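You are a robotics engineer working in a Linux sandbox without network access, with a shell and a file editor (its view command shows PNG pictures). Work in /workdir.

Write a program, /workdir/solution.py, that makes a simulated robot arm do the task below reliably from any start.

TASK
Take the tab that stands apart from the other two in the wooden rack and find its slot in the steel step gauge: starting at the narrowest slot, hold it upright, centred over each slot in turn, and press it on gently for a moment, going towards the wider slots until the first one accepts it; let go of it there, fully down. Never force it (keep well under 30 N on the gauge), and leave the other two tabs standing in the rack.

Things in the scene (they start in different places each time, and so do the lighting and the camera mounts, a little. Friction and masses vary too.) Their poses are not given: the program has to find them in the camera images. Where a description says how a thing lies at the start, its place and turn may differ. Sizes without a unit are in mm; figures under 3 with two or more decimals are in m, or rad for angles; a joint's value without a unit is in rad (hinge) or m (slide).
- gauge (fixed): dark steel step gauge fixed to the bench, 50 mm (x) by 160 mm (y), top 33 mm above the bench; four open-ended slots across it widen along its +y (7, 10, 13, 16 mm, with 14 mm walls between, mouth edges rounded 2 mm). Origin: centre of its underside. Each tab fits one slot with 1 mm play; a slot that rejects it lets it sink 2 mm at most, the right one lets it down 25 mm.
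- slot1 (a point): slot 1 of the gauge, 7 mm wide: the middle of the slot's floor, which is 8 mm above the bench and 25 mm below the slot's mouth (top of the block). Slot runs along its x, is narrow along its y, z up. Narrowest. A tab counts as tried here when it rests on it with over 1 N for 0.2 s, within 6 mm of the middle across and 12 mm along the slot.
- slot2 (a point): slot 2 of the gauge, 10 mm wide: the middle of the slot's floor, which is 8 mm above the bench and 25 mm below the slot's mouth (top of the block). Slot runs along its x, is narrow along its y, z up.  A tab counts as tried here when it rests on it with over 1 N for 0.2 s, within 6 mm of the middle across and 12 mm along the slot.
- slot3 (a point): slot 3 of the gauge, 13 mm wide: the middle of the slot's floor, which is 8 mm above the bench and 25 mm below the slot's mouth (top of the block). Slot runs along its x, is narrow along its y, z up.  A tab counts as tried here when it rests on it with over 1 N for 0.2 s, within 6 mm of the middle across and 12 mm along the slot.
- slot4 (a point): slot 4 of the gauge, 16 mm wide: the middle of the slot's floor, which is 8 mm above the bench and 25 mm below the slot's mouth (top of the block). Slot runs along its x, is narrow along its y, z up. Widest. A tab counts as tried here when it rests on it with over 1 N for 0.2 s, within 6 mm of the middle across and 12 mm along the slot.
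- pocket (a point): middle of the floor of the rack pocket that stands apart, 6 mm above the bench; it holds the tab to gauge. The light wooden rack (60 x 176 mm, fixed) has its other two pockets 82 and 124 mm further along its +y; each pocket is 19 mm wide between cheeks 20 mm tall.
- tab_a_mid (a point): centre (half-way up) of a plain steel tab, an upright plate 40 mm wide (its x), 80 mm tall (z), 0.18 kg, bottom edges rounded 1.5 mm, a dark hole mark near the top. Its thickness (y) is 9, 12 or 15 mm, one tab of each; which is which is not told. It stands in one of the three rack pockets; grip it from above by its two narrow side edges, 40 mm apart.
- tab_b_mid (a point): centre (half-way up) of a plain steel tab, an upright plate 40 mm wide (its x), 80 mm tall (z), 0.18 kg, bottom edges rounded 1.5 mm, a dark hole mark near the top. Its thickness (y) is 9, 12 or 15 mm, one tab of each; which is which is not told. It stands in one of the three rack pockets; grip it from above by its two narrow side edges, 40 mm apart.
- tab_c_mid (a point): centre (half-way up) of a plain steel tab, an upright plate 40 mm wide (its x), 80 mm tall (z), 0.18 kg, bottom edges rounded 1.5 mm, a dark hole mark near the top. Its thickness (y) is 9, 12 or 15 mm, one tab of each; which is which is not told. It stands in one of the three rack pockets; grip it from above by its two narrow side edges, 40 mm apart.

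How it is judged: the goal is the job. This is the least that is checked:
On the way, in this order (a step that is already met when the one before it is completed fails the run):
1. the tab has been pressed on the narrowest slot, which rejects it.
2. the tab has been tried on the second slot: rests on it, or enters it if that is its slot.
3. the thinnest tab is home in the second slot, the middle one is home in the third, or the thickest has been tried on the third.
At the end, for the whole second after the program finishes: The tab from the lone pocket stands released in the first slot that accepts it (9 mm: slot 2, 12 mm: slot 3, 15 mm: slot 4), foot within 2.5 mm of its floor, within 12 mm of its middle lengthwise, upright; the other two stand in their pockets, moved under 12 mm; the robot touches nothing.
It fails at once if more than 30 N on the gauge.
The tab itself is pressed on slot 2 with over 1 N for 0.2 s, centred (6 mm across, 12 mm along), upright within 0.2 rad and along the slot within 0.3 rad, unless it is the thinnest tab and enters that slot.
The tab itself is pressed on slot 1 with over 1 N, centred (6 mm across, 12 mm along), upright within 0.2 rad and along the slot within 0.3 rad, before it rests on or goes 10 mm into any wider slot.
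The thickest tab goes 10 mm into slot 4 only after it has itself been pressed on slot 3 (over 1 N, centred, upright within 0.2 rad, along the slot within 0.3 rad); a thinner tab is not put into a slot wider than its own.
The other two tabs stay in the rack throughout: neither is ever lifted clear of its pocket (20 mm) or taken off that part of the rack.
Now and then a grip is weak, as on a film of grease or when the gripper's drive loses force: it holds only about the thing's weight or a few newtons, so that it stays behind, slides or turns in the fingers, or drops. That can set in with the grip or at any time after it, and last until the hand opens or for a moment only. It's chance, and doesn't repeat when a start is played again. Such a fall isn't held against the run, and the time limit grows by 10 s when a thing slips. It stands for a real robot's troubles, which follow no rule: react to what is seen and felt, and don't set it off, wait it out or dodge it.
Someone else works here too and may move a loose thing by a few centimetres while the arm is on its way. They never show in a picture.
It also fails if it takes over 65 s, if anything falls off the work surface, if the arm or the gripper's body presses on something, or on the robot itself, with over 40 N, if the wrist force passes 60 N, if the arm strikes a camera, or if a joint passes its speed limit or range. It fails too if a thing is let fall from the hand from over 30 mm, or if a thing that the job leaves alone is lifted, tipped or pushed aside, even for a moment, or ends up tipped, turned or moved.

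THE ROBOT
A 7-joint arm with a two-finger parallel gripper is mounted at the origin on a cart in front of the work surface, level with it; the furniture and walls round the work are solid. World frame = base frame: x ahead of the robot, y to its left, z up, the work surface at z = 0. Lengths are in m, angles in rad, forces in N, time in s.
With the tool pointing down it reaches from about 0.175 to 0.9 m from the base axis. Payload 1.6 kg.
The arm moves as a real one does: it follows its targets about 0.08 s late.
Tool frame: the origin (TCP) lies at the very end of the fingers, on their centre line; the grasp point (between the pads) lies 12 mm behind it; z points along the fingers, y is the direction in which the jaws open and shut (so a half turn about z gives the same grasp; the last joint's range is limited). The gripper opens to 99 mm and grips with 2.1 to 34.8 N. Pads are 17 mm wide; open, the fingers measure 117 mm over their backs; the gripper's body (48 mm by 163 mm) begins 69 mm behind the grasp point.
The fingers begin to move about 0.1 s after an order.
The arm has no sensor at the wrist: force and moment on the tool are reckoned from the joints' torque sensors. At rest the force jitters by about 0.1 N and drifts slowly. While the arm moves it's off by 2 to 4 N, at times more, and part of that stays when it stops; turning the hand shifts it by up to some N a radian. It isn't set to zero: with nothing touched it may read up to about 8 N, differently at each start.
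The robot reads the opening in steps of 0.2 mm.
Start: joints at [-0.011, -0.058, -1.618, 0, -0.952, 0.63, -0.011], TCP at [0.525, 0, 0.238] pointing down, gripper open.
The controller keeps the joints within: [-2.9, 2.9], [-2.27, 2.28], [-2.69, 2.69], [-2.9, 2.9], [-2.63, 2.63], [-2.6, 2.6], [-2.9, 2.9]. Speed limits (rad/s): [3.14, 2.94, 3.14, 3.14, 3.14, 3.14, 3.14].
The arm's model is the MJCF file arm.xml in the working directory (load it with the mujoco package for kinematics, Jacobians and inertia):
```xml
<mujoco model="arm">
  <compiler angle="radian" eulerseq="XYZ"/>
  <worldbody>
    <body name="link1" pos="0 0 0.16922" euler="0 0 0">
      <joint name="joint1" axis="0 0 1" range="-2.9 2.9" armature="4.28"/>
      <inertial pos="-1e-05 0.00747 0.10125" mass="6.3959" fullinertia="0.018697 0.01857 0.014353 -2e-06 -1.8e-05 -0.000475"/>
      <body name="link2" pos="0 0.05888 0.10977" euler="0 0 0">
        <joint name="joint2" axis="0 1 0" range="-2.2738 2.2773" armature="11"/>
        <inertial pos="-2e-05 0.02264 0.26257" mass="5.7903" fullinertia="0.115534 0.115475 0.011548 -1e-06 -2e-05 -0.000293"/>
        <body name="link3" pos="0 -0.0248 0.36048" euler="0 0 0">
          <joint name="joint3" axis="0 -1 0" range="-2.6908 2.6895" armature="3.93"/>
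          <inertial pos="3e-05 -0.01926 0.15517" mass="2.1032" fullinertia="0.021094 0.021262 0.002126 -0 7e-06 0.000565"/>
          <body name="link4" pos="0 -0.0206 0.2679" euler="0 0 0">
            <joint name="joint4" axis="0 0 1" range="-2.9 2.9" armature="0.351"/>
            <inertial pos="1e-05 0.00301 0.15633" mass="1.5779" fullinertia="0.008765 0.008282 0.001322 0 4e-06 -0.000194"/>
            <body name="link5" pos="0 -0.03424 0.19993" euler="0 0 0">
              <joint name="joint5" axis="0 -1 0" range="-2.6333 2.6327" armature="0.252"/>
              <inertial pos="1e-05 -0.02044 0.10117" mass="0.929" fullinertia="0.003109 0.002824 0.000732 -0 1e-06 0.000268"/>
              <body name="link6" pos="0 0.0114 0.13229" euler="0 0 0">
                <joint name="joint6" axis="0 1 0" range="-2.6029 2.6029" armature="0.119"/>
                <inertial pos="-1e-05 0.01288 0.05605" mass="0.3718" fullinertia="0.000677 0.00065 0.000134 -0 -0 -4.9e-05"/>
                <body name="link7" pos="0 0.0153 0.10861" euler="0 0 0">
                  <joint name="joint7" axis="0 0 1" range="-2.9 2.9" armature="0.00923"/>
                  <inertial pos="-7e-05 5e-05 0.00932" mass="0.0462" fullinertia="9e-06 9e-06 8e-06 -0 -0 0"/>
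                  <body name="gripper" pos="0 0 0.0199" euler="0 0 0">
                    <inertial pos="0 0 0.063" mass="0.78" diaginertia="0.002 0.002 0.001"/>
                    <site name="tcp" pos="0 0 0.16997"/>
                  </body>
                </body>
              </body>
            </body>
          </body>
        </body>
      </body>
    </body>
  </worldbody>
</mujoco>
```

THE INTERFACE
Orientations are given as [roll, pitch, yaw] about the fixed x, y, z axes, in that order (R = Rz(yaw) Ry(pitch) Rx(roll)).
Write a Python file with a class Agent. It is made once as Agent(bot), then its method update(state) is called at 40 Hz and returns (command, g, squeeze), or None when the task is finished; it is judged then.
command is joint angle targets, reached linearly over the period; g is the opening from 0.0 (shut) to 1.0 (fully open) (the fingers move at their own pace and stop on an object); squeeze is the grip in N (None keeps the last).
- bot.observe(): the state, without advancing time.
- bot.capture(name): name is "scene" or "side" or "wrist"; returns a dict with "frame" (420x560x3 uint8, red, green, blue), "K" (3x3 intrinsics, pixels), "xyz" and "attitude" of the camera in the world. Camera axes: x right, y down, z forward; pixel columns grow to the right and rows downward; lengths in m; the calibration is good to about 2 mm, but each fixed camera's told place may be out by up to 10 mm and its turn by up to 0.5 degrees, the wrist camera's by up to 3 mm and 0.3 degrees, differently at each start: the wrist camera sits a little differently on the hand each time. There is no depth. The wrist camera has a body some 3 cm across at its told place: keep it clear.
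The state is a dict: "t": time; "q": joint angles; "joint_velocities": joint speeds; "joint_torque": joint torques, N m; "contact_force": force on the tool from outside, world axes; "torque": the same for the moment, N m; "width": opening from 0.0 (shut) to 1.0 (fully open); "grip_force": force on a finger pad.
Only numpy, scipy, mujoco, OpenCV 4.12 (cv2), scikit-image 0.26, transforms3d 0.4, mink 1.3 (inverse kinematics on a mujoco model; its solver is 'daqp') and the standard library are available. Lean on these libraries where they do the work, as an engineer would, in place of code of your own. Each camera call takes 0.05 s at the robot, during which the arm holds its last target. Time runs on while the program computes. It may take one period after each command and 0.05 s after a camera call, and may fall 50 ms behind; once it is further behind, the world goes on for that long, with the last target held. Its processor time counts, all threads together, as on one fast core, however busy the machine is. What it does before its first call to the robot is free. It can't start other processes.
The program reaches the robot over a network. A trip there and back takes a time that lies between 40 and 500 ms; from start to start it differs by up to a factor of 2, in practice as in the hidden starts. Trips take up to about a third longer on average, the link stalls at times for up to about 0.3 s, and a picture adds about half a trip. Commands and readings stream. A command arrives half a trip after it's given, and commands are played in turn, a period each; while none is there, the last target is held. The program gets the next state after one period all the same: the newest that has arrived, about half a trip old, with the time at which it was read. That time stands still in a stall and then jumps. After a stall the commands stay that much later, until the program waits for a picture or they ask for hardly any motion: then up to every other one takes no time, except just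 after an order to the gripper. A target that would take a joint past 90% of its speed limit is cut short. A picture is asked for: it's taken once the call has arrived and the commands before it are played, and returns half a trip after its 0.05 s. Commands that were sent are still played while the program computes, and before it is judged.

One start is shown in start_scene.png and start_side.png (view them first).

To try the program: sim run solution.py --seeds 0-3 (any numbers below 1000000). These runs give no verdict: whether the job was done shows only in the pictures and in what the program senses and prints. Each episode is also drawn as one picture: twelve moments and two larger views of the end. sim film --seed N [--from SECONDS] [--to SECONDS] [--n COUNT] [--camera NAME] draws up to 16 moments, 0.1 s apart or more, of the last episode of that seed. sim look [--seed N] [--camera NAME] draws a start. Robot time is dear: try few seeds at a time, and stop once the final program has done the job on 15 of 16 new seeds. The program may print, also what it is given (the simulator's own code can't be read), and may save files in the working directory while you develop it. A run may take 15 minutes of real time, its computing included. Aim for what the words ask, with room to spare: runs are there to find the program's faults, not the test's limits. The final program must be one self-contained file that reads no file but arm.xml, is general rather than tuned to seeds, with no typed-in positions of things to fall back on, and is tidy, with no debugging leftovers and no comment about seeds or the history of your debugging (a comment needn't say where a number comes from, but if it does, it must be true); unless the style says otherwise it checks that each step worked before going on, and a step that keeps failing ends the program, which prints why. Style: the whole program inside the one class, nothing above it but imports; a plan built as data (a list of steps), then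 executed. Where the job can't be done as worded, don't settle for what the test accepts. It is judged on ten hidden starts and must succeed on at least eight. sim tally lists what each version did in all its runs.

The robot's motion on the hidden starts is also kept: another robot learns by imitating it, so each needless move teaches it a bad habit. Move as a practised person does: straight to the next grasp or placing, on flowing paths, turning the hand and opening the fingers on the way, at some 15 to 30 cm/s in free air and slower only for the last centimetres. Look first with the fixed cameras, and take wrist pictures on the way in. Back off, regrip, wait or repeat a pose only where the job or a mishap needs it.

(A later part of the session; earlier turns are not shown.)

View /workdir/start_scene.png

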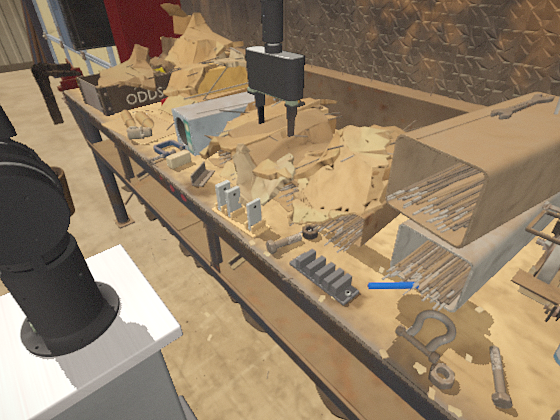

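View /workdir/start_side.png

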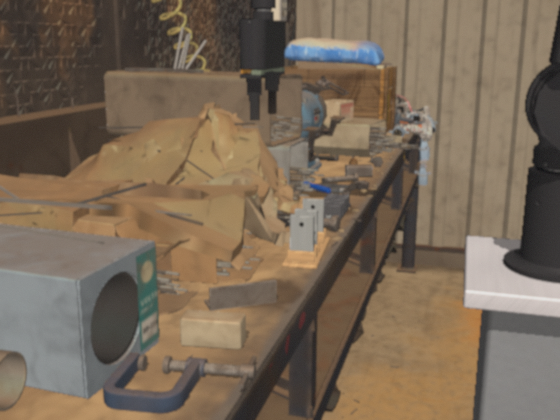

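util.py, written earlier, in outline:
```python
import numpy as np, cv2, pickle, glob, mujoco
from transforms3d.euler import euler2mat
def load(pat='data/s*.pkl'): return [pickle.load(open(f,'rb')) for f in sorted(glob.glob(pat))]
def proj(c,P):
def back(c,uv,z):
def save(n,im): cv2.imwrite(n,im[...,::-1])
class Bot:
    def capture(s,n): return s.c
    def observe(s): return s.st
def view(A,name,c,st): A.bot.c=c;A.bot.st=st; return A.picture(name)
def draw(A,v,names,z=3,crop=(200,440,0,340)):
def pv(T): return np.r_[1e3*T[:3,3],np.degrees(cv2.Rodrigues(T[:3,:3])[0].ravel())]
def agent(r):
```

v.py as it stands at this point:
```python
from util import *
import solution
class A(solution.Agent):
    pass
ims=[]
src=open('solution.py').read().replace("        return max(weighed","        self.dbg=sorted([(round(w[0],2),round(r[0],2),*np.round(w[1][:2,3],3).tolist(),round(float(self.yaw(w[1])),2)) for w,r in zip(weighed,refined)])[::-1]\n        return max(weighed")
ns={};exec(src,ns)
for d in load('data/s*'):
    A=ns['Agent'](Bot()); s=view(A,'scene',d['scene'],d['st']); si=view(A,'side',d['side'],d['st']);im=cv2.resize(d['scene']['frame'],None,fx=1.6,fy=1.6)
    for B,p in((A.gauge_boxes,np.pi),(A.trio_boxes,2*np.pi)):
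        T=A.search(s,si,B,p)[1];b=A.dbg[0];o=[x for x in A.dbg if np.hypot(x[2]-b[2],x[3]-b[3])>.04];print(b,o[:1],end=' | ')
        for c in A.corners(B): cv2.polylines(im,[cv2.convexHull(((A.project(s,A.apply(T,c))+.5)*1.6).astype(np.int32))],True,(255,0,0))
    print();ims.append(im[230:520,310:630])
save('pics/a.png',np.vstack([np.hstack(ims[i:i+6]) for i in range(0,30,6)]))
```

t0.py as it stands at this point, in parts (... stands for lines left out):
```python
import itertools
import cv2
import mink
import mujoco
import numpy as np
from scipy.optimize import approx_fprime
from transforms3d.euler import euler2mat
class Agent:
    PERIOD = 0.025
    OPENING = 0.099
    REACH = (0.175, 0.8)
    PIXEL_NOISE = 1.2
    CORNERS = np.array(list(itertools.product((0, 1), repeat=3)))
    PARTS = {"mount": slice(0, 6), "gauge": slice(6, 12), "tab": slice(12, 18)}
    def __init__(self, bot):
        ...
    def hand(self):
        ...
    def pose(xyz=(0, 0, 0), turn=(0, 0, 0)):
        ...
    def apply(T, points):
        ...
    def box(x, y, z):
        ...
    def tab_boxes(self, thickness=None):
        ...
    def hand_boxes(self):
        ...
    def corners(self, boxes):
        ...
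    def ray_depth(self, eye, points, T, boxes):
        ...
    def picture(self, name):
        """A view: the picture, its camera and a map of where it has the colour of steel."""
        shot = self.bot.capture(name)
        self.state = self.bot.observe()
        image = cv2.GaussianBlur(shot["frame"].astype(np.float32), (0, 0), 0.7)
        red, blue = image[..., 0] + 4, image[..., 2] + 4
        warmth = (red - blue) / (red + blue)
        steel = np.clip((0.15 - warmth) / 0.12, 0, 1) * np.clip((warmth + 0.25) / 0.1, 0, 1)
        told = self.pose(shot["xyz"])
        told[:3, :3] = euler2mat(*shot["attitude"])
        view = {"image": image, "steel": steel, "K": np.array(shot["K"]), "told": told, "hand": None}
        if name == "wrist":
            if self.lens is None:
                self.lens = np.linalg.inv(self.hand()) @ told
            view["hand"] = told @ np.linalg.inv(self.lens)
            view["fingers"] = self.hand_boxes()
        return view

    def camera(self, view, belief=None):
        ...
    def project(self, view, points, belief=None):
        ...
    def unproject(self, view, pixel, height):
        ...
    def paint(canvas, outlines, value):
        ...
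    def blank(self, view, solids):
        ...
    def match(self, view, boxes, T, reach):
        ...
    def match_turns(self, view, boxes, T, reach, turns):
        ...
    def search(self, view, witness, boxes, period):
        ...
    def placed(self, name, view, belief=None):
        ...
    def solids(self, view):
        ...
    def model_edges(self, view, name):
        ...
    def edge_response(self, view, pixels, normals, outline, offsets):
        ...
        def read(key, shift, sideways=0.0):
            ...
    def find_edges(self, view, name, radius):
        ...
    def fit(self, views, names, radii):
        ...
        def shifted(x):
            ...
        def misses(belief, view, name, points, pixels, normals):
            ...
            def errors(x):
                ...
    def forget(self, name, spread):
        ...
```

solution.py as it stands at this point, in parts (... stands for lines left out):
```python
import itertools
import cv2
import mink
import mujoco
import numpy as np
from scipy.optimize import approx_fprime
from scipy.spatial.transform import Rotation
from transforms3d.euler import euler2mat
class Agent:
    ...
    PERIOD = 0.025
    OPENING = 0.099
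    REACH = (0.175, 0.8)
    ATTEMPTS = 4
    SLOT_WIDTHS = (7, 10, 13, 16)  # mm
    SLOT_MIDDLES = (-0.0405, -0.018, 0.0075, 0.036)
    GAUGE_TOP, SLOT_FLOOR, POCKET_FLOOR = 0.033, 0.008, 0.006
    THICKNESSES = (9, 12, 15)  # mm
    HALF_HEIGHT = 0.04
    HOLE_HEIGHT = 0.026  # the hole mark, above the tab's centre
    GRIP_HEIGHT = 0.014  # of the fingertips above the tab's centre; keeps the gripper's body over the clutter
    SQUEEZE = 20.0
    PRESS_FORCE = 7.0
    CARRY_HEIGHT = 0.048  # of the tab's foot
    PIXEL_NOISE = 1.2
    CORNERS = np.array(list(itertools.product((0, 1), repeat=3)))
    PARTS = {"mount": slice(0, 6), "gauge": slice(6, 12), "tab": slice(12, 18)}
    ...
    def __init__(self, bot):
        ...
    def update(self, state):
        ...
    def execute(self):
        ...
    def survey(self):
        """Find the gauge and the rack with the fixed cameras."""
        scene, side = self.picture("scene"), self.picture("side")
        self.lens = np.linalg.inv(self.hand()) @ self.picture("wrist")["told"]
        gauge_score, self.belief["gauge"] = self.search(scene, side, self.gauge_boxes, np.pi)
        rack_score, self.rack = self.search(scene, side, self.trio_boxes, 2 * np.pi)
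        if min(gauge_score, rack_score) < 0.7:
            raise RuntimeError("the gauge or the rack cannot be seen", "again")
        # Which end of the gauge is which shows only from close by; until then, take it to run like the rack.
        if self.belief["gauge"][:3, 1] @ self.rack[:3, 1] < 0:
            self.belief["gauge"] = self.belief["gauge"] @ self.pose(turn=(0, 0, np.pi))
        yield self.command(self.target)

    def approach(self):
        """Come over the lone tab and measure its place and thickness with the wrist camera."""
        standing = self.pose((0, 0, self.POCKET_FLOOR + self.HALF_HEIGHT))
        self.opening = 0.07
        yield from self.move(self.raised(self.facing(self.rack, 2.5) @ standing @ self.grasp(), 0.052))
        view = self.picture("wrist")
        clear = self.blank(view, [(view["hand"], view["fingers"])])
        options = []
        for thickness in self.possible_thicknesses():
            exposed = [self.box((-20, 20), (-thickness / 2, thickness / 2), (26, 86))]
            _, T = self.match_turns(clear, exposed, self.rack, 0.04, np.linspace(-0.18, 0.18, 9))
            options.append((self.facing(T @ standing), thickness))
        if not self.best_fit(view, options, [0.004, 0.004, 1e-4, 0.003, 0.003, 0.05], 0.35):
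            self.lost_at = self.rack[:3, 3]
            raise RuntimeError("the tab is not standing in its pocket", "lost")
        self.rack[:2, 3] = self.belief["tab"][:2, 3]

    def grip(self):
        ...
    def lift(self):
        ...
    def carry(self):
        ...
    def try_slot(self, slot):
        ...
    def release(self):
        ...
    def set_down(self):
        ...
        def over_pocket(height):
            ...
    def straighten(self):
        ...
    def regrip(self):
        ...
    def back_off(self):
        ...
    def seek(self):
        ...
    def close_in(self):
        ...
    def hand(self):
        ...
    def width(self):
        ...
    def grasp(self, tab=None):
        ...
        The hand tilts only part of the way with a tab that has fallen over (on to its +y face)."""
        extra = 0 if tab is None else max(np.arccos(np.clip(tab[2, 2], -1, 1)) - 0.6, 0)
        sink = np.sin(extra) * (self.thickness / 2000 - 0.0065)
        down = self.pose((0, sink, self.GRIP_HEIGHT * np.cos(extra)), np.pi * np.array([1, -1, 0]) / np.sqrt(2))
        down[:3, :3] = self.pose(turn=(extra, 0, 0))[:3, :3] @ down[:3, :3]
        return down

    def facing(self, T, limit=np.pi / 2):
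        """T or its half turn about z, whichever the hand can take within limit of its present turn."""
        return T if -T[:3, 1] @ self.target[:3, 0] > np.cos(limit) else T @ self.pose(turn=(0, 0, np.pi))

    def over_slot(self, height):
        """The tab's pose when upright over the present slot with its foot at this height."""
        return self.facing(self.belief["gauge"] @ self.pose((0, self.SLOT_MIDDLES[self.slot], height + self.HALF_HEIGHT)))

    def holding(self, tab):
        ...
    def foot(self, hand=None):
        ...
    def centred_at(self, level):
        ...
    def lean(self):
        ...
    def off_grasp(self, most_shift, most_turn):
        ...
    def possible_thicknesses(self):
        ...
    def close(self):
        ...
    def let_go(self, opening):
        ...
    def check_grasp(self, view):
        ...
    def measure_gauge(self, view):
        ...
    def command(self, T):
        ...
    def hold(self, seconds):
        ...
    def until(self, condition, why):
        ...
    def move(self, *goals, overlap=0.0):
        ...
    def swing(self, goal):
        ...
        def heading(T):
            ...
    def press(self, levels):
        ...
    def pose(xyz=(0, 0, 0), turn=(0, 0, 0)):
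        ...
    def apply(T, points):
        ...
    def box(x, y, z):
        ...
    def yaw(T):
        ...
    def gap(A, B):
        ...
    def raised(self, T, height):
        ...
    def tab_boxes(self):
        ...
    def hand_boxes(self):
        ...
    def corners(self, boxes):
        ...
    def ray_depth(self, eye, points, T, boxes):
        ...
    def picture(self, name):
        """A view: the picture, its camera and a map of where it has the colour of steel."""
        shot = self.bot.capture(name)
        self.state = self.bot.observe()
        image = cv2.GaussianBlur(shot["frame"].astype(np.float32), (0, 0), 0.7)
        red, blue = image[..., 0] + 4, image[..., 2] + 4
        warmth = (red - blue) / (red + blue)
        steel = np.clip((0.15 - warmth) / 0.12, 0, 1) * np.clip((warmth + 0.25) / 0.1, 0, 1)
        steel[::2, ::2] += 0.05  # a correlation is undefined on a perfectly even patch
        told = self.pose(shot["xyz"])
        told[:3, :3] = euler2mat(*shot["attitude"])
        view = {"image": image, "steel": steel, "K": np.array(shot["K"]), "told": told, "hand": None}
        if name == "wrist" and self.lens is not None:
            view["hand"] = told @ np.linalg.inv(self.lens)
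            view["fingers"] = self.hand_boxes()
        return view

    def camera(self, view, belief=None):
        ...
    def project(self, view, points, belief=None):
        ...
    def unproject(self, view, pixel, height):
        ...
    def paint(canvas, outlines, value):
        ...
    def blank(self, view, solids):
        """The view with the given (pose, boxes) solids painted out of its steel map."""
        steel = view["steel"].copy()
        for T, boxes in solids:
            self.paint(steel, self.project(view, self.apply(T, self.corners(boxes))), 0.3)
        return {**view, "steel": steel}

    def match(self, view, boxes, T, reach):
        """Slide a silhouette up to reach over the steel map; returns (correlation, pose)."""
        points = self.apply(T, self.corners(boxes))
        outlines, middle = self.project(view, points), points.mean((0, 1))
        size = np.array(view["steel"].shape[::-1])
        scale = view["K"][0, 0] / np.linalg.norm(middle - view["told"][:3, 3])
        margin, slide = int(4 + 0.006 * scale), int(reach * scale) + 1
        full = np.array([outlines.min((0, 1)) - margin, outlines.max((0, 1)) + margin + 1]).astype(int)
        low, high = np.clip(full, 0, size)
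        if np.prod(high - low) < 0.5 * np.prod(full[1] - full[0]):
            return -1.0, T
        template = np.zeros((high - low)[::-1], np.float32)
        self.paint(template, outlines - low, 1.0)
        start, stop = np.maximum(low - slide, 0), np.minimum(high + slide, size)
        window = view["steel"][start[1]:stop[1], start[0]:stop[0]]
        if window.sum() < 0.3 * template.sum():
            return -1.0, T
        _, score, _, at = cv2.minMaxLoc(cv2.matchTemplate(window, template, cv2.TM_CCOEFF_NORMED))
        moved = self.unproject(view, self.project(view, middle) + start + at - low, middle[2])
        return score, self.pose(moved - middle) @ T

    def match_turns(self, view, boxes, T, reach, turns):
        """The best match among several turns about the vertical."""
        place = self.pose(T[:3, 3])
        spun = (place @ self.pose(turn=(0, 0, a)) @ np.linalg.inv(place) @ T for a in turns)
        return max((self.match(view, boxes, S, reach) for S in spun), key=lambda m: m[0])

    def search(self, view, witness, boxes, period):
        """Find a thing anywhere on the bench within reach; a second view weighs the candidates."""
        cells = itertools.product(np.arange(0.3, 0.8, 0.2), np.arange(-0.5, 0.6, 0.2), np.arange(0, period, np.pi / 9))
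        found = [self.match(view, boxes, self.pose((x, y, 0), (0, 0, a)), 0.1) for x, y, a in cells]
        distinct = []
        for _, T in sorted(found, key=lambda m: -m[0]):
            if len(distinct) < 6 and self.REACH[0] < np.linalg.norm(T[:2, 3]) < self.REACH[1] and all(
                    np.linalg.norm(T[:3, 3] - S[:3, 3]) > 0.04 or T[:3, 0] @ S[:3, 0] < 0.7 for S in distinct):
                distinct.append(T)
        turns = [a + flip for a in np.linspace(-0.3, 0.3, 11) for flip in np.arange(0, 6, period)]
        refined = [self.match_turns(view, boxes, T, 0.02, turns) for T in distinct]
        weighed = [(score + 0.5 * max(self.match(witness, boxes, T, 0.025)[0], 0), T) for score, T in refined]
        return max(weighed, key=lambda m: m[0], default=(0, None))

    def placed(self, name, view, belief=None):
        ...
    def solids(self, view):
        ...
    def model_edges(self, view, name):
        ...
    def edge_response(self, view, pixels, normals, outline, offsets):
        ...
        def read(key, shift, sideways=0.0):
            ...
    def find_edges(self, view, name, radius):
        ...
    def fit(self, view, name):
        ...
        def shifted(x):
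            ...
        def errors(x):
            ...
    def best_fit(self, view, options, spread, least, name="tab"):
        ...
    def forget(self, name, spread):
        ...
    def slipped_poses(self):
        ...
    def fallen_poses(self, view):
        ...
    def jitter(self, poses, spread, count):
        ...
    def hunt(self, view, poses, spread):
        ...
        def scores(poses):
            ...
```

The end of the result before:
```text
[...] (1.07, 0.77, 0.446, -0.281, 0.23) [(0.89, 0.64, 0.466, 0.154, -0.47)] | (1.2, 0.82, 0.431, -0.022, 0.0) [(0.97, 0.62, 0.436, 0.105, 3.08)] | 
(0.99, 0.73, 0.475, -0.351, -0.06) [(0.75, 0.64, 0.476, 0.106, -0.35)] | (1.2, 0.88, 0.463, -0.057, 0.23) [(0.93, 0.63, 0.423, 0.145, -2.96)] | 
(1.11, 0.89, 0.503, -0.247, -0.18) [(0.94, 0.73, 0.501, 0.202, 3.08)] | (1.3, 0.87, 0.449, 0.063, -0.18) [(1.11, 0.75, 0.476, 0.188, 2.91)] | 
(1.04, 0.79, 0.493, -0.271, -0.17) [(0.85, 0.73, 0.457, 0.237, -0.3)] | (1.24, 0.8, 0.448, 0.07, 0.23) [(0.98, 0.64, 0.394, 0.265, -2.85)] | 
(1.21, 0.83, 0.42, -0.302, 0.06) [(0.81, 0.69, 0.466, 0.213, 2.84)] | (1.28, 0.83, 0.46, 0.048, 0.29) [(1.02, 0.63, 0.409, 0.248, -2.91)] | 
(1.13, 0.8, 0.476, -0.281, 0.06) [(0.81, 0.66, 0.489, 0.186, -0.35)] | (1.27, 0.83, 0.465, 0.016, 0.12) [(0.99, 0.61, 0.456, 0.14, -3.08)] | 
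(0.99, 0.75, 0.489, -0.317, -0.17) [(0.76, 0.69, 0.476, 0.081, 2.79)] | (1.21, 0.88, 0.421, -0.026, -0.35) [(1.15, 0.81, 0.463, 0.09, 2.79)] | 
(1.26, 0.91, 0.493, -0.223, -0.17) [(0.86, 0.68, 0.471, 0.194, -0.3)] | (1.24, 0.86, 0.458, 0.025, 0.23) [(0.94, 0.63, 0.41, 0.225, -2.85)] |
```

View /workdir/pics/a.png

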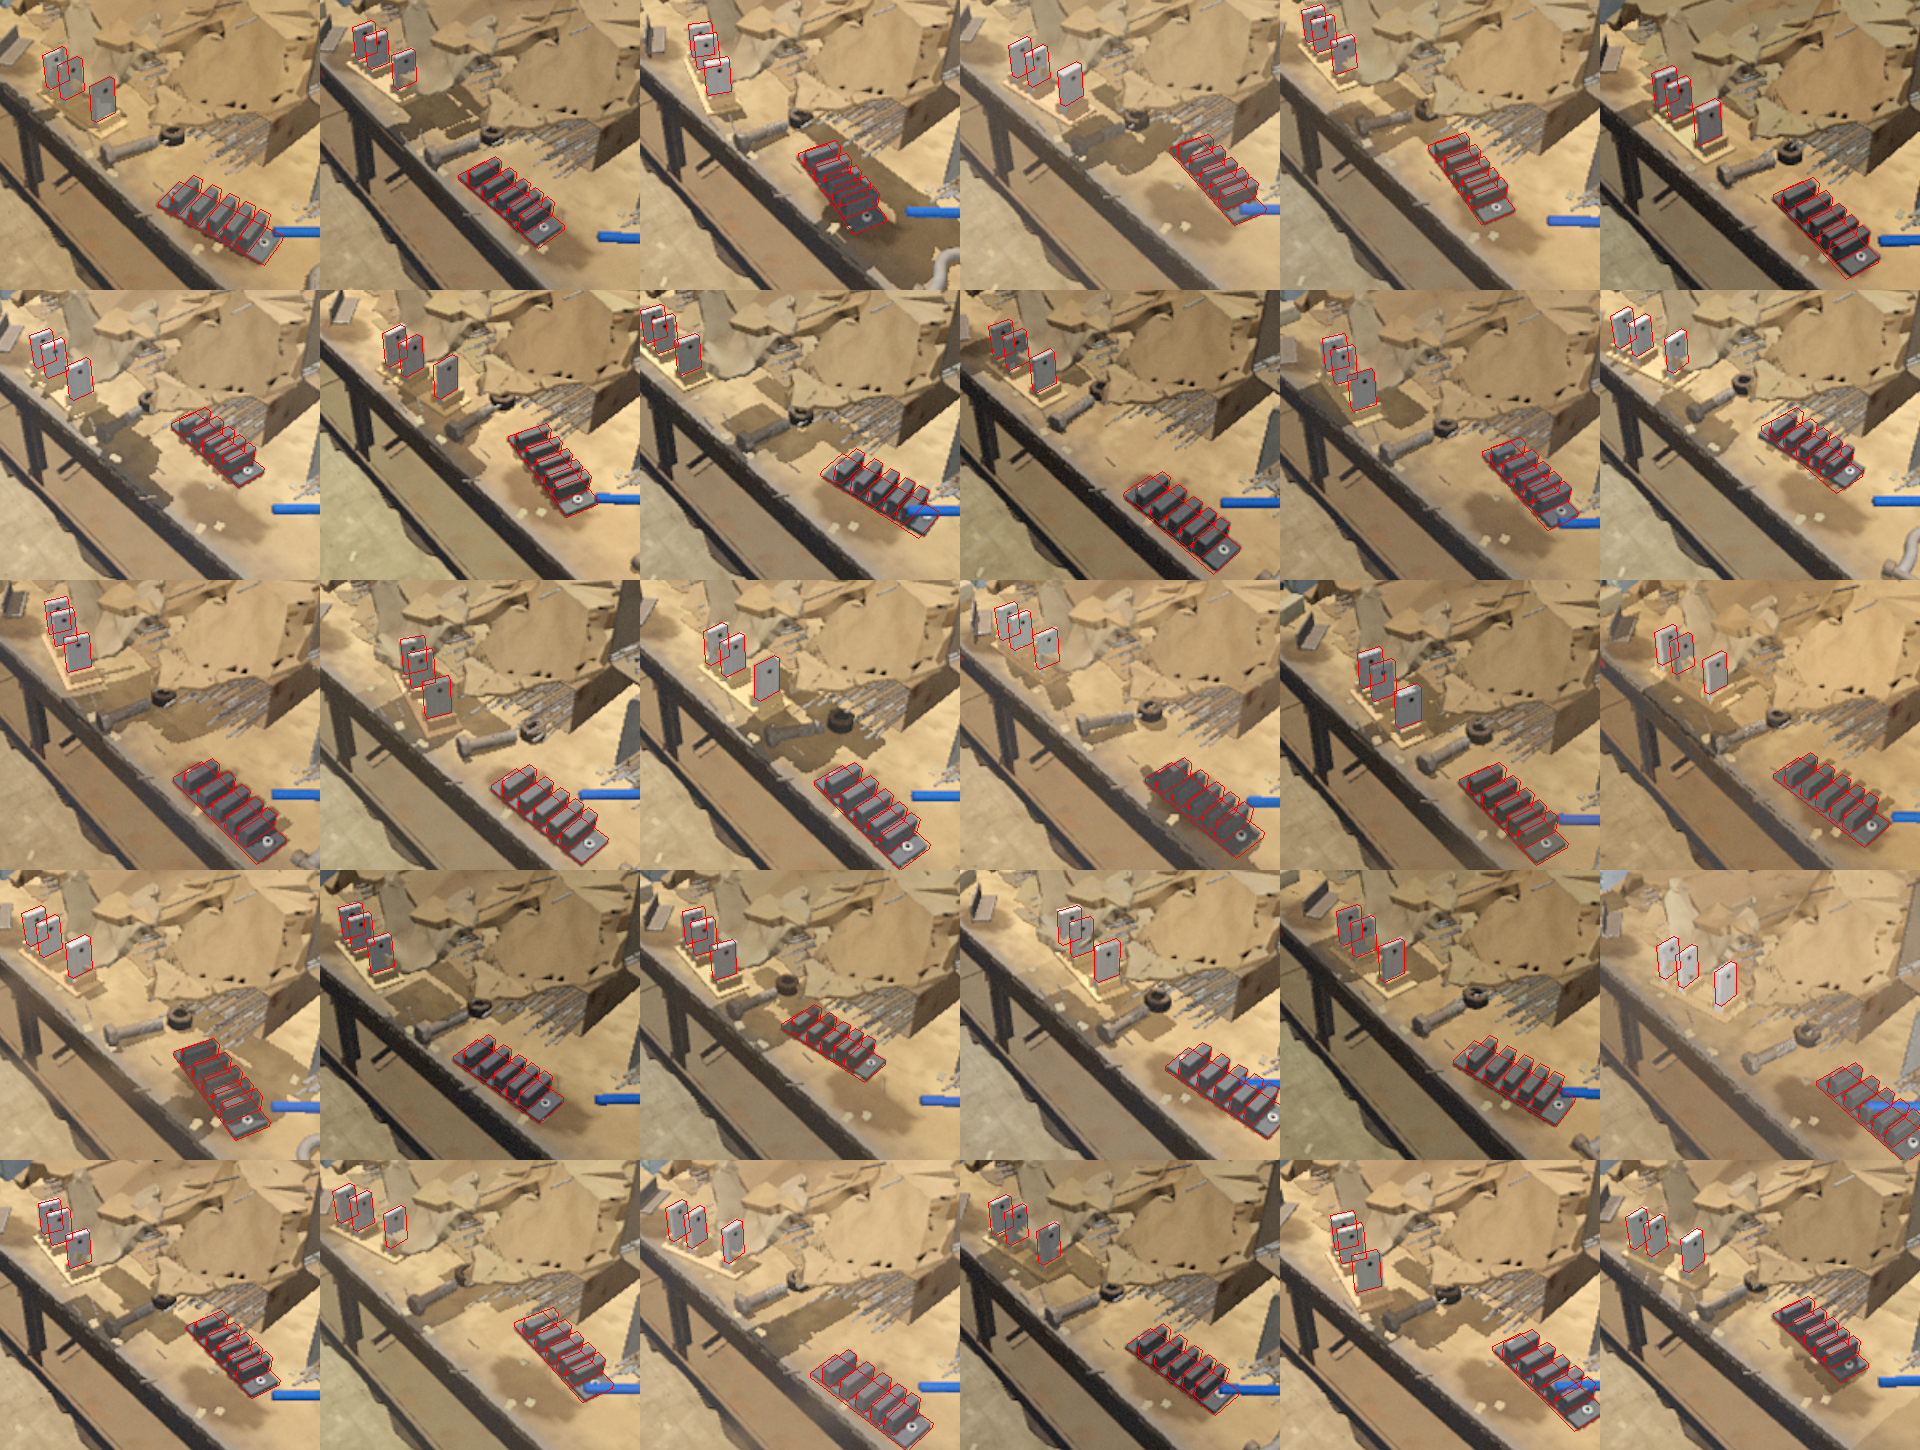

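```bash
cd /workdir; python - <<'E'
s=open('solution.py').read()
def rep(a,b):
    global s
    assert s.count(a)==1,a
    s=s.replace(a,b)
a=s.index('        scene, side = self.picture("scene")');b=s.index("        if min(gauge_score")
s=s[:a]+'''        scene, side, wrist = (self.picture(name) for name in ("scene", "side", "wrist"))
        witnesses = [side, self.blank(wrist, [(wrist["hand"], wrist["fingers"])])]
        rack_score, self.rack = self.search(scene, witnesses, self.trio_boxes, 2 * np.pi)
        scene = self.blank(scene, [(self.rack, self.trio_boxes)])
        gauge_score, self.belief["gauge"] = self.search(scene, witnesses, self.gauge_boxes, np.pi)
'''+s[b:]
rep('"""Find the gauge and the rack with the fixed cameras."""','"""Find the rack and the gauge before moving."""')
rep('''        if name == "wrist" and self.lens is not None:
''','''        if name == "wrist":
            if self.lens is None:  # the camera's told place on the hand, taken while the arm is still at rest
                self.lens = np.linalg.inv(self.hand()) @ told
''')
rep("def search(self, view, witness, boxes, period)","def search(self, view, witnesses, boxes, period)")
rep("a second view weighs the candidates","other views weigh the candidates")
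rep("""        weighed = [(score + 0.5 * max(self.match(witness, boxes, T, 0.025)[0], 0), T) for score, T in refined]
""","""        weighed = [(score + sum(0.5 * max(self.match(other, boxes, T, 0.025)[0], 0) for other in witnesses), T)
                   for score, T in refined]
""")
rep("default=(0, None))","default=(0, np.eye(4)))")
open('solution.py','w').write(s)
E
cat > v.py <<'E'
from util import *
import time
src=open('solution.py').read().replace("        return max(weighed","        d=sorted([(round(w[0],2),round(r[0],2),*np.round(w[1][:2,3],3).tolist(),round(float(self.yaw(w[1])),2)) for w,r in zip(weighed,refined)])[::-1];b=d[0];o=[x for x in d if np.hypot(x[2]-b[2],x[3]-b[3])>.04];print(b,'margin',round(b[0]-o[0][0],2) if o else None,end=' | ')\n        return max(weighed")
ns={};exec(src,ns)
for d in load('data/s*'):
    class B:
        def capture(s,n): return d[n]
        def observe(s): return d['st']
    A=ns['Agent'](B());t=time.time();A.update(d['st']);print(round(time.time()-t,2))
E
python v.py
```

```text
(1.54, 0.82, 0.453, -0.02, 0.06) margin 0.4 | (1.56, 0.81, 0.451, -0.278, 0.23) margin 0.77 | 0.69
(1.57, 0.79, 0.451, 0.085, 0.06) margin 0.38 | (1.53, 0.76, 0.432, -0.217, 0.06) margin 0.73 | 0.7
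(1.54, 0.9, 0.427, 0.035, -0.35) margin 0.17 | (1.58, 0.84, 0.447, -0.236, -0.24) margin 0.7 | 0.7
(1.48, 0.87, 0.458, -0.011, 0.12) margin 0.48 | (1.37, 0.85, 0.512, -0.273, -0.24) margin 0.64 | 0.68
(1.46, 0.85, 0.454, 0.106, -0.12) margin 0.3 | (1.48, 0.78, 0.459, -0.206, -0.24) margin 0.48 | 0.73
(1.49, 0.86, 0.442, -0.043, -0.06) margin 0.29 | (1.55, 0.8, 0.456, -0.269, -0.17) margin 0.73 | 0.73
(1.6, 0.85, 0.432, 0.03, -0.06) margin 0.32 | (1.19, 0.87, 0.52, -0.196, -0.12) margin 0.37 | 0.7
(1.41, 0.86, 0.463, -0.048, 0.12) margin 0.45 | (1.59, 0.9, 0.491, -0.257, -0.24) margin 0.85 | 0.7
(1.58, 0.81, 0.425, 0.088, -0.06) margin 0.28 | (1.0, 0.75, 0.477, -0.297, 0.12) margin 0.17 | 0.71
(1.57, 0.81, 0.444, 0.016, 0.0) margin 0.32 | (1.12, 0.77, 0.424, -0.312, 0.0) margin 0.26 | 0.72
(1.53, 0.86, 0.423, 0.015, -0.24) margin 0.18 | (1.33, 0.89, 0.512, -0.258, -0.23) margin 0.51 | 0.7
(1.62, 0.8, 0.459, 0.052, 0.23) margin 0.56 | (1.42, 0.83, 0.499, -0.218, 0.12) margin 0.62 | 0.7
(1.6, 0.92, 0.435, 0.042, -0.29) margin 0.21 | (1.19, 0.81, 0.429, -0.31, -0.05) margin 0.33 | 0.69
(1.56, 0.9, 0.444, -0.087, -0.35) margin 0.28 | (1.17, 0.86, 0.438, -0.321, 0.0) margin 0.18 | 0.71
(1.63, 0.88, 0.451, -0.071, 0.06) margin 0.5 | (1.13, 0.78, 0.418, -0.32, -0.06) margin 0.32 | 0.73
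(1.56, 0.83, 0.454, 0.071, 0.0) margin 0.27 | (1.59, 0.78, 0.434, -0.301, -0.05) margin 0.72 | 0.69
(1.57, 0.91, 0.441, -0.069, -0.12) margin 0.31 | (1.45, 0.77, 0.449, -0.275, -0.12) margin 0.66 | 0.7
(1.56, 0.83, 0.462, 0.017, 0.12) margin 0.31 | (1.59, 0.85, 0.445, -0.26, 0.06) margin 0.73 | 0.71
(1.64, 0.88, 0.453, 0.036, 0.06) margin 0.31 | (1.61, 0.86, 0.466, -0.27, -0.24) margin 0.64 | 0.75
(1.59, 0.87, 0.432, 0.087, -0.18) margin 0.34 | (1.44, 0.78, 0.423, -0.222, 0.06) margin 0.59 | 0.66
(1.64, 0.89, 0.435, 0.032, -0.18) margin 0.29 | (1.52, 0.82, 0.477, -0.187, 0.12) margin 0.59 | 0.68
(1.48, 0.83, 0.485, -0.045, -0.12) margin 0.25 | (1.16, 0.8, 0.468, -0.315, 0.12) margin 0.43 | 0.78
(1.43, 0.82, 0.431, -0.022, 0.0) margin 0.35 | (1.51, 0.77, 0.446, -0.281, 0.23) margin 0.61 | 0.7
(1.55, 0.88, 0.463, -0.057, 0.23) margin 0.47 | (0.99, 0.73, 0.475, -0.351, -0.06) margin 0.13 | 0.76
(1.56, 0.87, 0.449, 0.063, -0.18) margin 0.31 | (1.4, 0.89, 0.503, -0.247, -0.18) margin 0.36 | 0.67
(1.58, 0.8, 0.448, 0.07, 0.23) margin 0.46 | (1.33, 0.79, 0.492, -0.275, -0.18) margin 0.4 | 0.75
(1.63, 0.83, 0.46, 0.048, 0.29) margin 0.38 | (1.61, 0.83, 0.42, -0.302, 0.06) margin 0.81 | 0.75
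(1.63, 0.83, 0.465, 0.016, 0.12) margin 0.43 | (1.58, 0.8, 0.476, -0.281, 0.06) margin 0.63 | 0.71
(1.38, 0.88, 0.421, -0.026, -0.35) margin 0.08 | (0.99, 0.75, 0.489, -0.317, -0.17) margin 0.09 | 0.73
(1.51, 0.86, 0.458, 0.025, 0.23) margin 0.38 | (1.61, 0.91, 0.493, -0.223, -0.17) margin 0.83 | 0.7
```

```bash
cd /workdir; python - <<'E'
s=open('solution.py').read()
def rep(a,b):
    global s
    assert s.count(a)==1,a
    s=s.replace(a,b)
rep("yield from self.move(self.raised(self.facing(self.rack, 2.5) @ standing @ self.grasp(), 0.052))","yield from self.move(*self.swing(self.raised(self.rack @ standing @ self.grasp(), 0.052)), overlap=0.4)")
rep('''        options = []
        for thickness in self.possible''','''        near, far = (self.match(clear, self.trio_boxes[:1], self.rack @ self.pose((0, y, 0)), 0.015)[0]
                     for y in (0.042, 0.082))
        if near > max(far + 0.2, 0.6):
            self.rack = self.rack @ self.pose((0, 0.124, 0), (0, 0, np.pi))
            raise RuntimeError("this tab has a close neighbour: the lone one is at the other end", "again")
        options = []
        for thickness in self.possible''')
rep("options.append((self.facing(T @ standing), thickness))","options.append((T @ standing, thickness))")
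rep('''    def facing(self, T, limit=np.pi / 2):
        """T or its half turn about z, whichever the hand can take within limit of its present turn."""
        return T if -T[:3, 1] @ self.target[:3, 0] > np.cos(limit) else''','''    def facing(self, T):
        """T or its half turn about z, whichever has its +y towards the wrist camera."""
        return T if T[:3, 1] @ self.target[:3, 0] < 0 else''')
rep('''    def match(self, view, boxes, T, reach):
        """Slide a silhouette up to reach over the steel map; returns (correlation, pose)."""''','''    def match(self, view, boxes, T, reach, unseen=0.0):
        """Slide a silhouette up to reach over the steel map; returns (correlation, pose).

        A silhouette that lies mostly outside the picture scores unseen."""''')
rep('''full[1] - full[0]):
            return -1.0, T''','''full[1] - full[0]):
            return unseen, T''')
rep('''template.sum():
            return -1.0, T''','''template.sum():
            return 0.0, T''')
rep("sum(0.5 * max(self.match(other, boxes, T, 0.025)[0], 0) for other","sum(0.5 * self.match(other, boxes, T, 0.025, 0.5)[0] for other")
rep("if min(gauge_score, rack_score) < 0.7","if min(gauge_score, rack_score) < 0.85")
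open('solution.py','w').write(s)
E
python v.py | awk '{print $7,$15,$9}' | tr '\n' ';'; echo
cat > v2.py <<'E'
from util import *
import glob
for f in sorted(glob.glob('old/r*')+glob.glob('data/r*')):
    try: rec,log=pickle.load(open(f,'rb'))
    except Exception: continue
    r=rec[0];A=agent(r);v=f32(r['view']);c=A.blank(v,[(v['hand'],v['fingers'])])
    print(np.array([A.match(c,A.trio_boxes[:1],A.rack@A.pose((0,y,0)),.015)[0] for y in(.042,.082)]),end='')
E
python v2.py; . t.sh; t slack 0 19; t slack 1 13; t blip 0.1 15; t drop 0.06 20
```

```text
0.4 0.7 (1.56,;0.38 0.65 (1.53,;0.17 0.65 (1.58,;0.48 0.51 (1.37,;0.3 0.48 (1.48,;0.29 0.73 (1.55,;0.32 0.17 (1.19,;0.36 0.73 (1.59,;0.28 0.36 (1.25,;0.32 0.51 (1.37,;0.18 0.46 (1.33,;0.56 0.46 (1.42,;0.21 0.54 (1.44,;0.28 0.43 (1.42,;0.5 0.54 (1.38,;0.27 0.65 (1.59,;0.31 0.59 (1.45,;0.31 0.71 (1.59,;0.31 0.64 (1.61,;0.34 0.51 (1.44,;0.29 0.52 (1.52,;0.25 0.58 (1.41,;0.35 0.59 (1.51,;0.47 0.15 (1.24,;0.31 0.35 (1.4,;0.46 0.4 (1.33,;0.38 0.76 (1.61,;0.43 0.63 (1.58,;0.08 0.34 (1.24,;0.38 0.73 (1.61,;
[0.01 0.91][0.   0.89][0.01 0.88][0.07 0.77][0.   0.82][0.07 0.77][0.02 0.81][0.   0.89][0.01 0.9 ][0.   0.91][0.02 0.89][0.02 0.9 ][0.  0.8][0.02 0.92][0.04 0.9 ][0.   0.88][0.02 0.9 ][0.04 0.9 ][0.01 0.78][0.01 0.9 ][0.04 0.9 ]seed 19: ran (15.47 s, 0.77 s of it while the program computed)
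  peaks (forces smoothed over 0.04 s; joint_speed as a share of its limit): {'wrist_N': 6.38, 'joint_speed': 0.52}
  printed:
       2.3 fit tab [0.89, 0.55, 0.42] True th=9 [424.1  109.29  46.    -0.01  -0.   -14.16] [-0.18 -0.05 -1.82]
       4.3 fit tab [0.99, 0.99, 0.59] True th=9 [-0.05 -0.22 -0.64  0.16  0.01 -0.04] [ 1.66 -0.67 -2.64]
       4.3 fit tab [0.99, 0.79, 0.77] True th=9 [-0.06 -0.21 -0.6   0.14  0.01 -0.03] [ 1.58 -0.81 -2.78]
       6.8 fit tab [0.96, 0.76, 0.74] True th=9 [-0.02 -0.22 -0.77  0.2   0.01 -0.05] [ 1.54 -0.88 -2.82]
       6.8 fit gauge [0.96, 0.77] True th=9 [ 463.16 -292.74    0.02    0.     -0.    -13.01] [ 1.63 -1.01 -2.27]
       INJECT slack at 7.39
       8.7 press False 1.2s df=0.5 [ 0.01 -0.19 31.48]
       8.9 fit tab [0.92] True th=9 [-0.19 -0.09 -0.25  0.03  0.07 -0.03] [ 1.68 -0.72 -2.22]
    The grip is weak: taking the tab afresh.
       9.7 fit tab [0.13, 0.43, 0.14] False th=9 [-0.   -0.1  -0.28  0.02  0.   -0.  ] [ 1.68 -0.72 -2.22]
       9.7 fit tab [0.43] False th=9 [-0.   -0.1  -0.28  0.02  0.   -0.  ] [ 1.68 -0.72 -2.22]
       9.7 fit tab [0.42, 0.95, 0.98, 0.94, 0.97, 0.95] True th=9 [-0.31  2.58  3.64 -5.54  0.31 -0.1 ] [ 1.8  -0.77 -2.47]
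    Slot 1 rejects the tab.
       12.8 press True 2.2s df=6.3 [ 0.04 -0.14  8.7 ]
       13.0 fit tab [1.0] True th=9 [-0.33  2.46  3.15 -5.5   0.35 -0.1 ] [ 1.76 -0.88 -2.54]
    Slot 2 accepts the tab.
       14.1 fit tab [1.0] True th=9 [ 459.33 -310.59   47.86    0.16    0.03  -13.03] [ 1.74 -0.89 -2.57]
    Done: the 9 mm tab stands in slot 2.
seed 19 drawn, picture: /workdir/pics/film_62_19.png
1 run
seed 13: ran (35.85 s, 1.38 s of it while the program computed)
  peaks (forces smoothed over 0.04 s; joint_speed as a share of its limit): {'wrist_N': 7.9, 'joint_speed': 0.68}
  printed:
       2.5 fit tab [0.57, 0.68, 0.88] True th=15 [459.41  75.37  46.     0.    -0.     4.51] [-0.03  0.09 -0.7 ]
       4.3 fit tab [0.97, 0.92, 0.8] True th=15 [-2.42 -0.02 -0.23  0.29  0.06 -0.  ] [-2.74 -0.15 -0.01]
       4.3 fit tab [0.78, 0.79, 0.98] True th=15 [-2.4  -0.02 -0.29  0.25  0.06 -0.01] [-2.86 -0.31  0.12]
       6.1 fit tab [0.77, 0.76, 0.94] True th=15 [-2.35 -0.03 -0.42  0.28  0.11  0.  ] [-3.01 -0.4   0.03]
       6.1 fit gauge [0.76, 0.58] True th=15 [ 484.74 -182.55    0.01    0.      0.     -6.96] [-3.1  -0.41  0.24]
       7.5 press True 0.8s df=9.9 [ 0.29 -0.34 32.6 ]
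       7.7 fit tab [0.95] True th=15 [-2.33 -0.08 -0.58  0.27  0.15  0.01] [-3.22 -0.47  0.17]
    Slot 1 rejects the tab.
       INJECT slack at 7.50
       9.6 press False 1.2s df=-0.2 [-0.05  0.02 32.49]
       9.8 fit tab [0.25] False th=15 [-2.32 -0.09  2.47  0.27  0.15  0.01] [-3.22 -0.47  0.17]
       9.8 fit tab [0.26, 0.68, 0.61, 0.65, 0.62, 0.65] True th=15 [ -2.2   22.99 -16.2   63.54  -0.6    0.23] [-3.25 -0.44  0.19]
    The grip is weak: taking the tab afresh.
       11.2 fit tab [0.33] False th=15 [ -2.2   22.99 -16.2   63.54  -0.6    0.23] [-3.25 -0.44  0.19]
       11.2 fit tab [0.32, 0.28, 0.25, 0.3, 0.37, 0.45] False th=15 [ -2.2   22.99 -16.2   63.54  -0.6    0.23] [-3.25 -0.44  0.19]
    11.2 s, try_slot: the tab is not to be seen in the fingers
       13.2 fit tab [0.89, 0.92, 0.79, 0.46, 0.0] True th=15 [ 485.65 -179.88   38.77    5.19  124.14  122.21] [-3.25 -0.45  0.16]
       14.3 fit tab [0.8, 0.8, 0.81, 0.8, 0.81] True th=15 [ 484.82 -182.82   37.52  -90.82    4.62   -5.57] [-3.27 -0.44  0.16]
       16.2 fit tab [0.68, 0.79, 0.59] True th=15 [ -0.68  -7.7    9.74 -56.7   -0.01   0.1 ] [-3.17 -0.59  0.07]
       16.2 fit tab [0.78] False th=15 [ -0.68  -7.7    9.74 -56.7   -0.01   0.1 ] [-3.17 -0.59  0.07]
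       16.2 fit tab [0.78, 0.79, 0.8, 0.79, 0.79, 0.81] True th=15 [ -0.47  -8.39   8.62 -57.15   0.42   0.13] [-3.15 -0.6   0.06]
    16.2 s, lift: the tab sits askew in the fingers
       18.3 fit tab [0.73] False th=15 [ -0.47  -8.39   8.62 -57.15   0.42   0.13] [-3.15 -0.6   0.06]
       18.3 fit tab [0.84, 0.84, 0.85, 0.85, 0.82, 0.85] True th=15 [ -1.16  -7.07  11.24 -55.98  -0.17   0.25] [-3.02 -0.6   0.07]
       20.7 press True 1.4s df=7.9 [-56.68 271.13   4.77]
       20.9 fit tab [0.88] True th=15 [ -1.26  -6.84  11.44 -55.94  -0.21   0.35] [-2.95 -0.64  0.14]
       23.0 fit tab [0.87] True th=15 [457.67  75.46  45.99   0.    -0.03   3.07] [-2.93 -0.65  0.09]
       25.0 fit tab [0.95, 0.66, 0.57] True th=15 [-2.11 -0.1  -0.37 -0.04 -0.01 -0.02] [-2.99 -0.68  0.01]
       25.0 fit tab [0.98] True th=15 [-1.98 -0.14 -0.47 -0.03 -0.01 -0.02] [-3.02 -0.72 -0.08]
       26.6 fit tab [0.98] True th=15 [-1.93 -0.18 -0.49 -0.   -0.06 -0.05] [-3.01 -0.74 -0.1 ]
       27.9 press True 0.8s df=9.9 [ 0.36 -0.42 32.25]
       28.1 fit tab [0.96] True th=15 [-1.92 -0.21 -0.5   0.   -0.08 -0.07] [-3.01 -0.76 -0.11]
    Slot 2 rejects the tab.
       29.7 press True 0.9s df=7.9 [ 0.34 -0.38 31.28]
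       29.9 fit tab [0.97] True th=15 [-1.9  -0.24 -0.62 -0.01 -0.1  -0.1 ] [-3.02 -0.76 -0.13]
    Slot 3 rejects the tab.
       33.2 press True 2.6s df=9.8 [ 0.13 -0.2   7.39]
       33.4 fit tab [0.87] True th=15 [-1.93 -0.24 -0.61 -0.01 -0.07 -0.1 ] [-3.04 -0.76 -0.13]
    Slot 4 accepts the tab.
       34.5 fit tab [0.87] True th=15 [ 489.54 -146.51   47.63    0.23    0.     -7.1 ] [-3.05 -0.77 -0.15]
    Done: the 15 mm tab stands in slot 4.
seed 13 drawn, picture: /workdir/pics/film_63_13.png
1 run
seed 15: ran (16.42 s, 0.98 s of it while the program computed)
  peaks (forces smoothed over 0.04 s; joint_speed as a share of its limit): {'wrist_N': 7.31, 'joint_speed': 0.68}
  printed:
       2.9 fit tab [0.71, 0.95, 0.45] True th=12 [464.92 -25.66  46.     0.     0.01  11.35] [-0.02 -0.32 -0.46]
       4.8 fit tab [0.98, 0.99, 0.53] True th=12 [-0.08  0.   -0.45  0.25  0.02 -0.01] [ 2.7  -0.81 -1.08]
       4.8 fit tab [0.83, 0.99, 0.8] True th=12 [-0.08  0.01 -0.42  0.23  0.02 -0.01] [ 2.66 -0.93 -1.17]
       INJECT blip at 5.49
       6.6 fit tab [0.4, 0.39, 0.38] False th=12 [-0.08  0.01 -0.42  0.23  0.02 -0.01] [ 2.66 -0.93 -1.17]
       6.6 fit tab [0.4, 0.38, 0.37, 0.91, 0.91, 0.93, 0.91, 0.91] True th=12 [ -0.26   0.59 -11.74   0.36   0.03  -0.19] [ 2.51 -0.97 -1.31]
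       6.6 fit gauge [0.91, 0.69] True th=12 [ 483.34 -278.62    0.02    0.      0.    -13.38] [ 2.46 -1.07 -0.87]
       8.3 press True 0.9s df=8.1 [ 0.46 -0.36 32.43]
       8.5 fit tab [0.98] True th=12 [ -0.29   0.49 -12.22   0.3    0.12  -0.17] [ 2.37 -1.15 -0.95]
    Slot 1 rejects the tab.
       10.2 press True 0.9s df=8.1 [ 0.58 -0.38 31.19]
       10.3 fit tab [0.95] True th=12 [ -0.27   0.44 -12.34   0.25   0.16  -0.16] [ 2.34 -1.16 -1.  ]
    Slot 2 rejects the tab.
       13.8 press True 2.7s df=9.4 [ 0.22 -0.23  7.26]
       14.0 fit tab [0.98] True th=12 [ -0.28   0.4  -12.54   0.25   0.18  -0.17] [ 2.31 -1.17 -1.03]
    Slot 3 accepts the tab.
       15.0 fit tab [1.0] True th=12 [ 485.2  -271.4    47.71    0.24   -0.01  -13.4 ] [ 2.3  -1.18 -1.08]
    Done: the 12 mm tab stands in slot 3.
seed 15 drawn, picture: /workdir/pics/film_64_15.png
1 run
seed 20: stopped at 12.68 s: the arm or the gripper's body pressed on something with over 40 N (gripper body/arm wrist3 on duct_top_c3) (12.68 s, 0.64 s of it while the program computed)
  peaks (forces smoothed over 0.04 s; joint_speed as a share of its limit): {'wrist_N': 43.42, 'joint_speed': 0.69}
  printed:
       2.7 fit tab [0.65, 0.66, 0.93] True th=15 [474.79  -6.31  45.99   0.02   0.03  13.43] [-0.16  0.14 -2.19]
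       4.5 fit tab [0.94, 0.87, 0.82] True th=15 [-2.44  0.17 -0.27  0.29  0.04 -0.02] [-2.21  0.01 -1.63]
       4.5 fit tab [0.72, 0.73, 0.94] True th=15 [-2.43  0.17 -0.33  0.26  0.04 -0.02] [-2.3  -0.13 -1.55]
       INJECT drop at 4.97
    5.5 s, carry: the tab has left the fingers
       6.9 fit tab [0.59, 0.78, 0.7, 0.71, 0.58] True th=15 [ 427.38 -164.32   66.05   20.81    1.92    0.19] [-2.33 -0.14 -1.63]
       7.9 fit tab [0.79, 0.82, 0.79, 0.8, 0.8] True th=15 [ 426.47 -169.5    62.64   25.39    0.7     0.33] [-2.33 -0.15 -1.67]
    9.2 s, grip: the fingers closed on nothing
       11.0 fit tab [0.72, 0.77, 0.82, 0.78, 0.78] True th=15 [ 503.25 -165.59    7.2    79.77   50.51   49.68] [-2.3  -0.13 -1.64]
    12.6 s, close_in: the hand has met something
seed 20 drawn, picture: /workdir/pics/film_65_20.png
1 run
```

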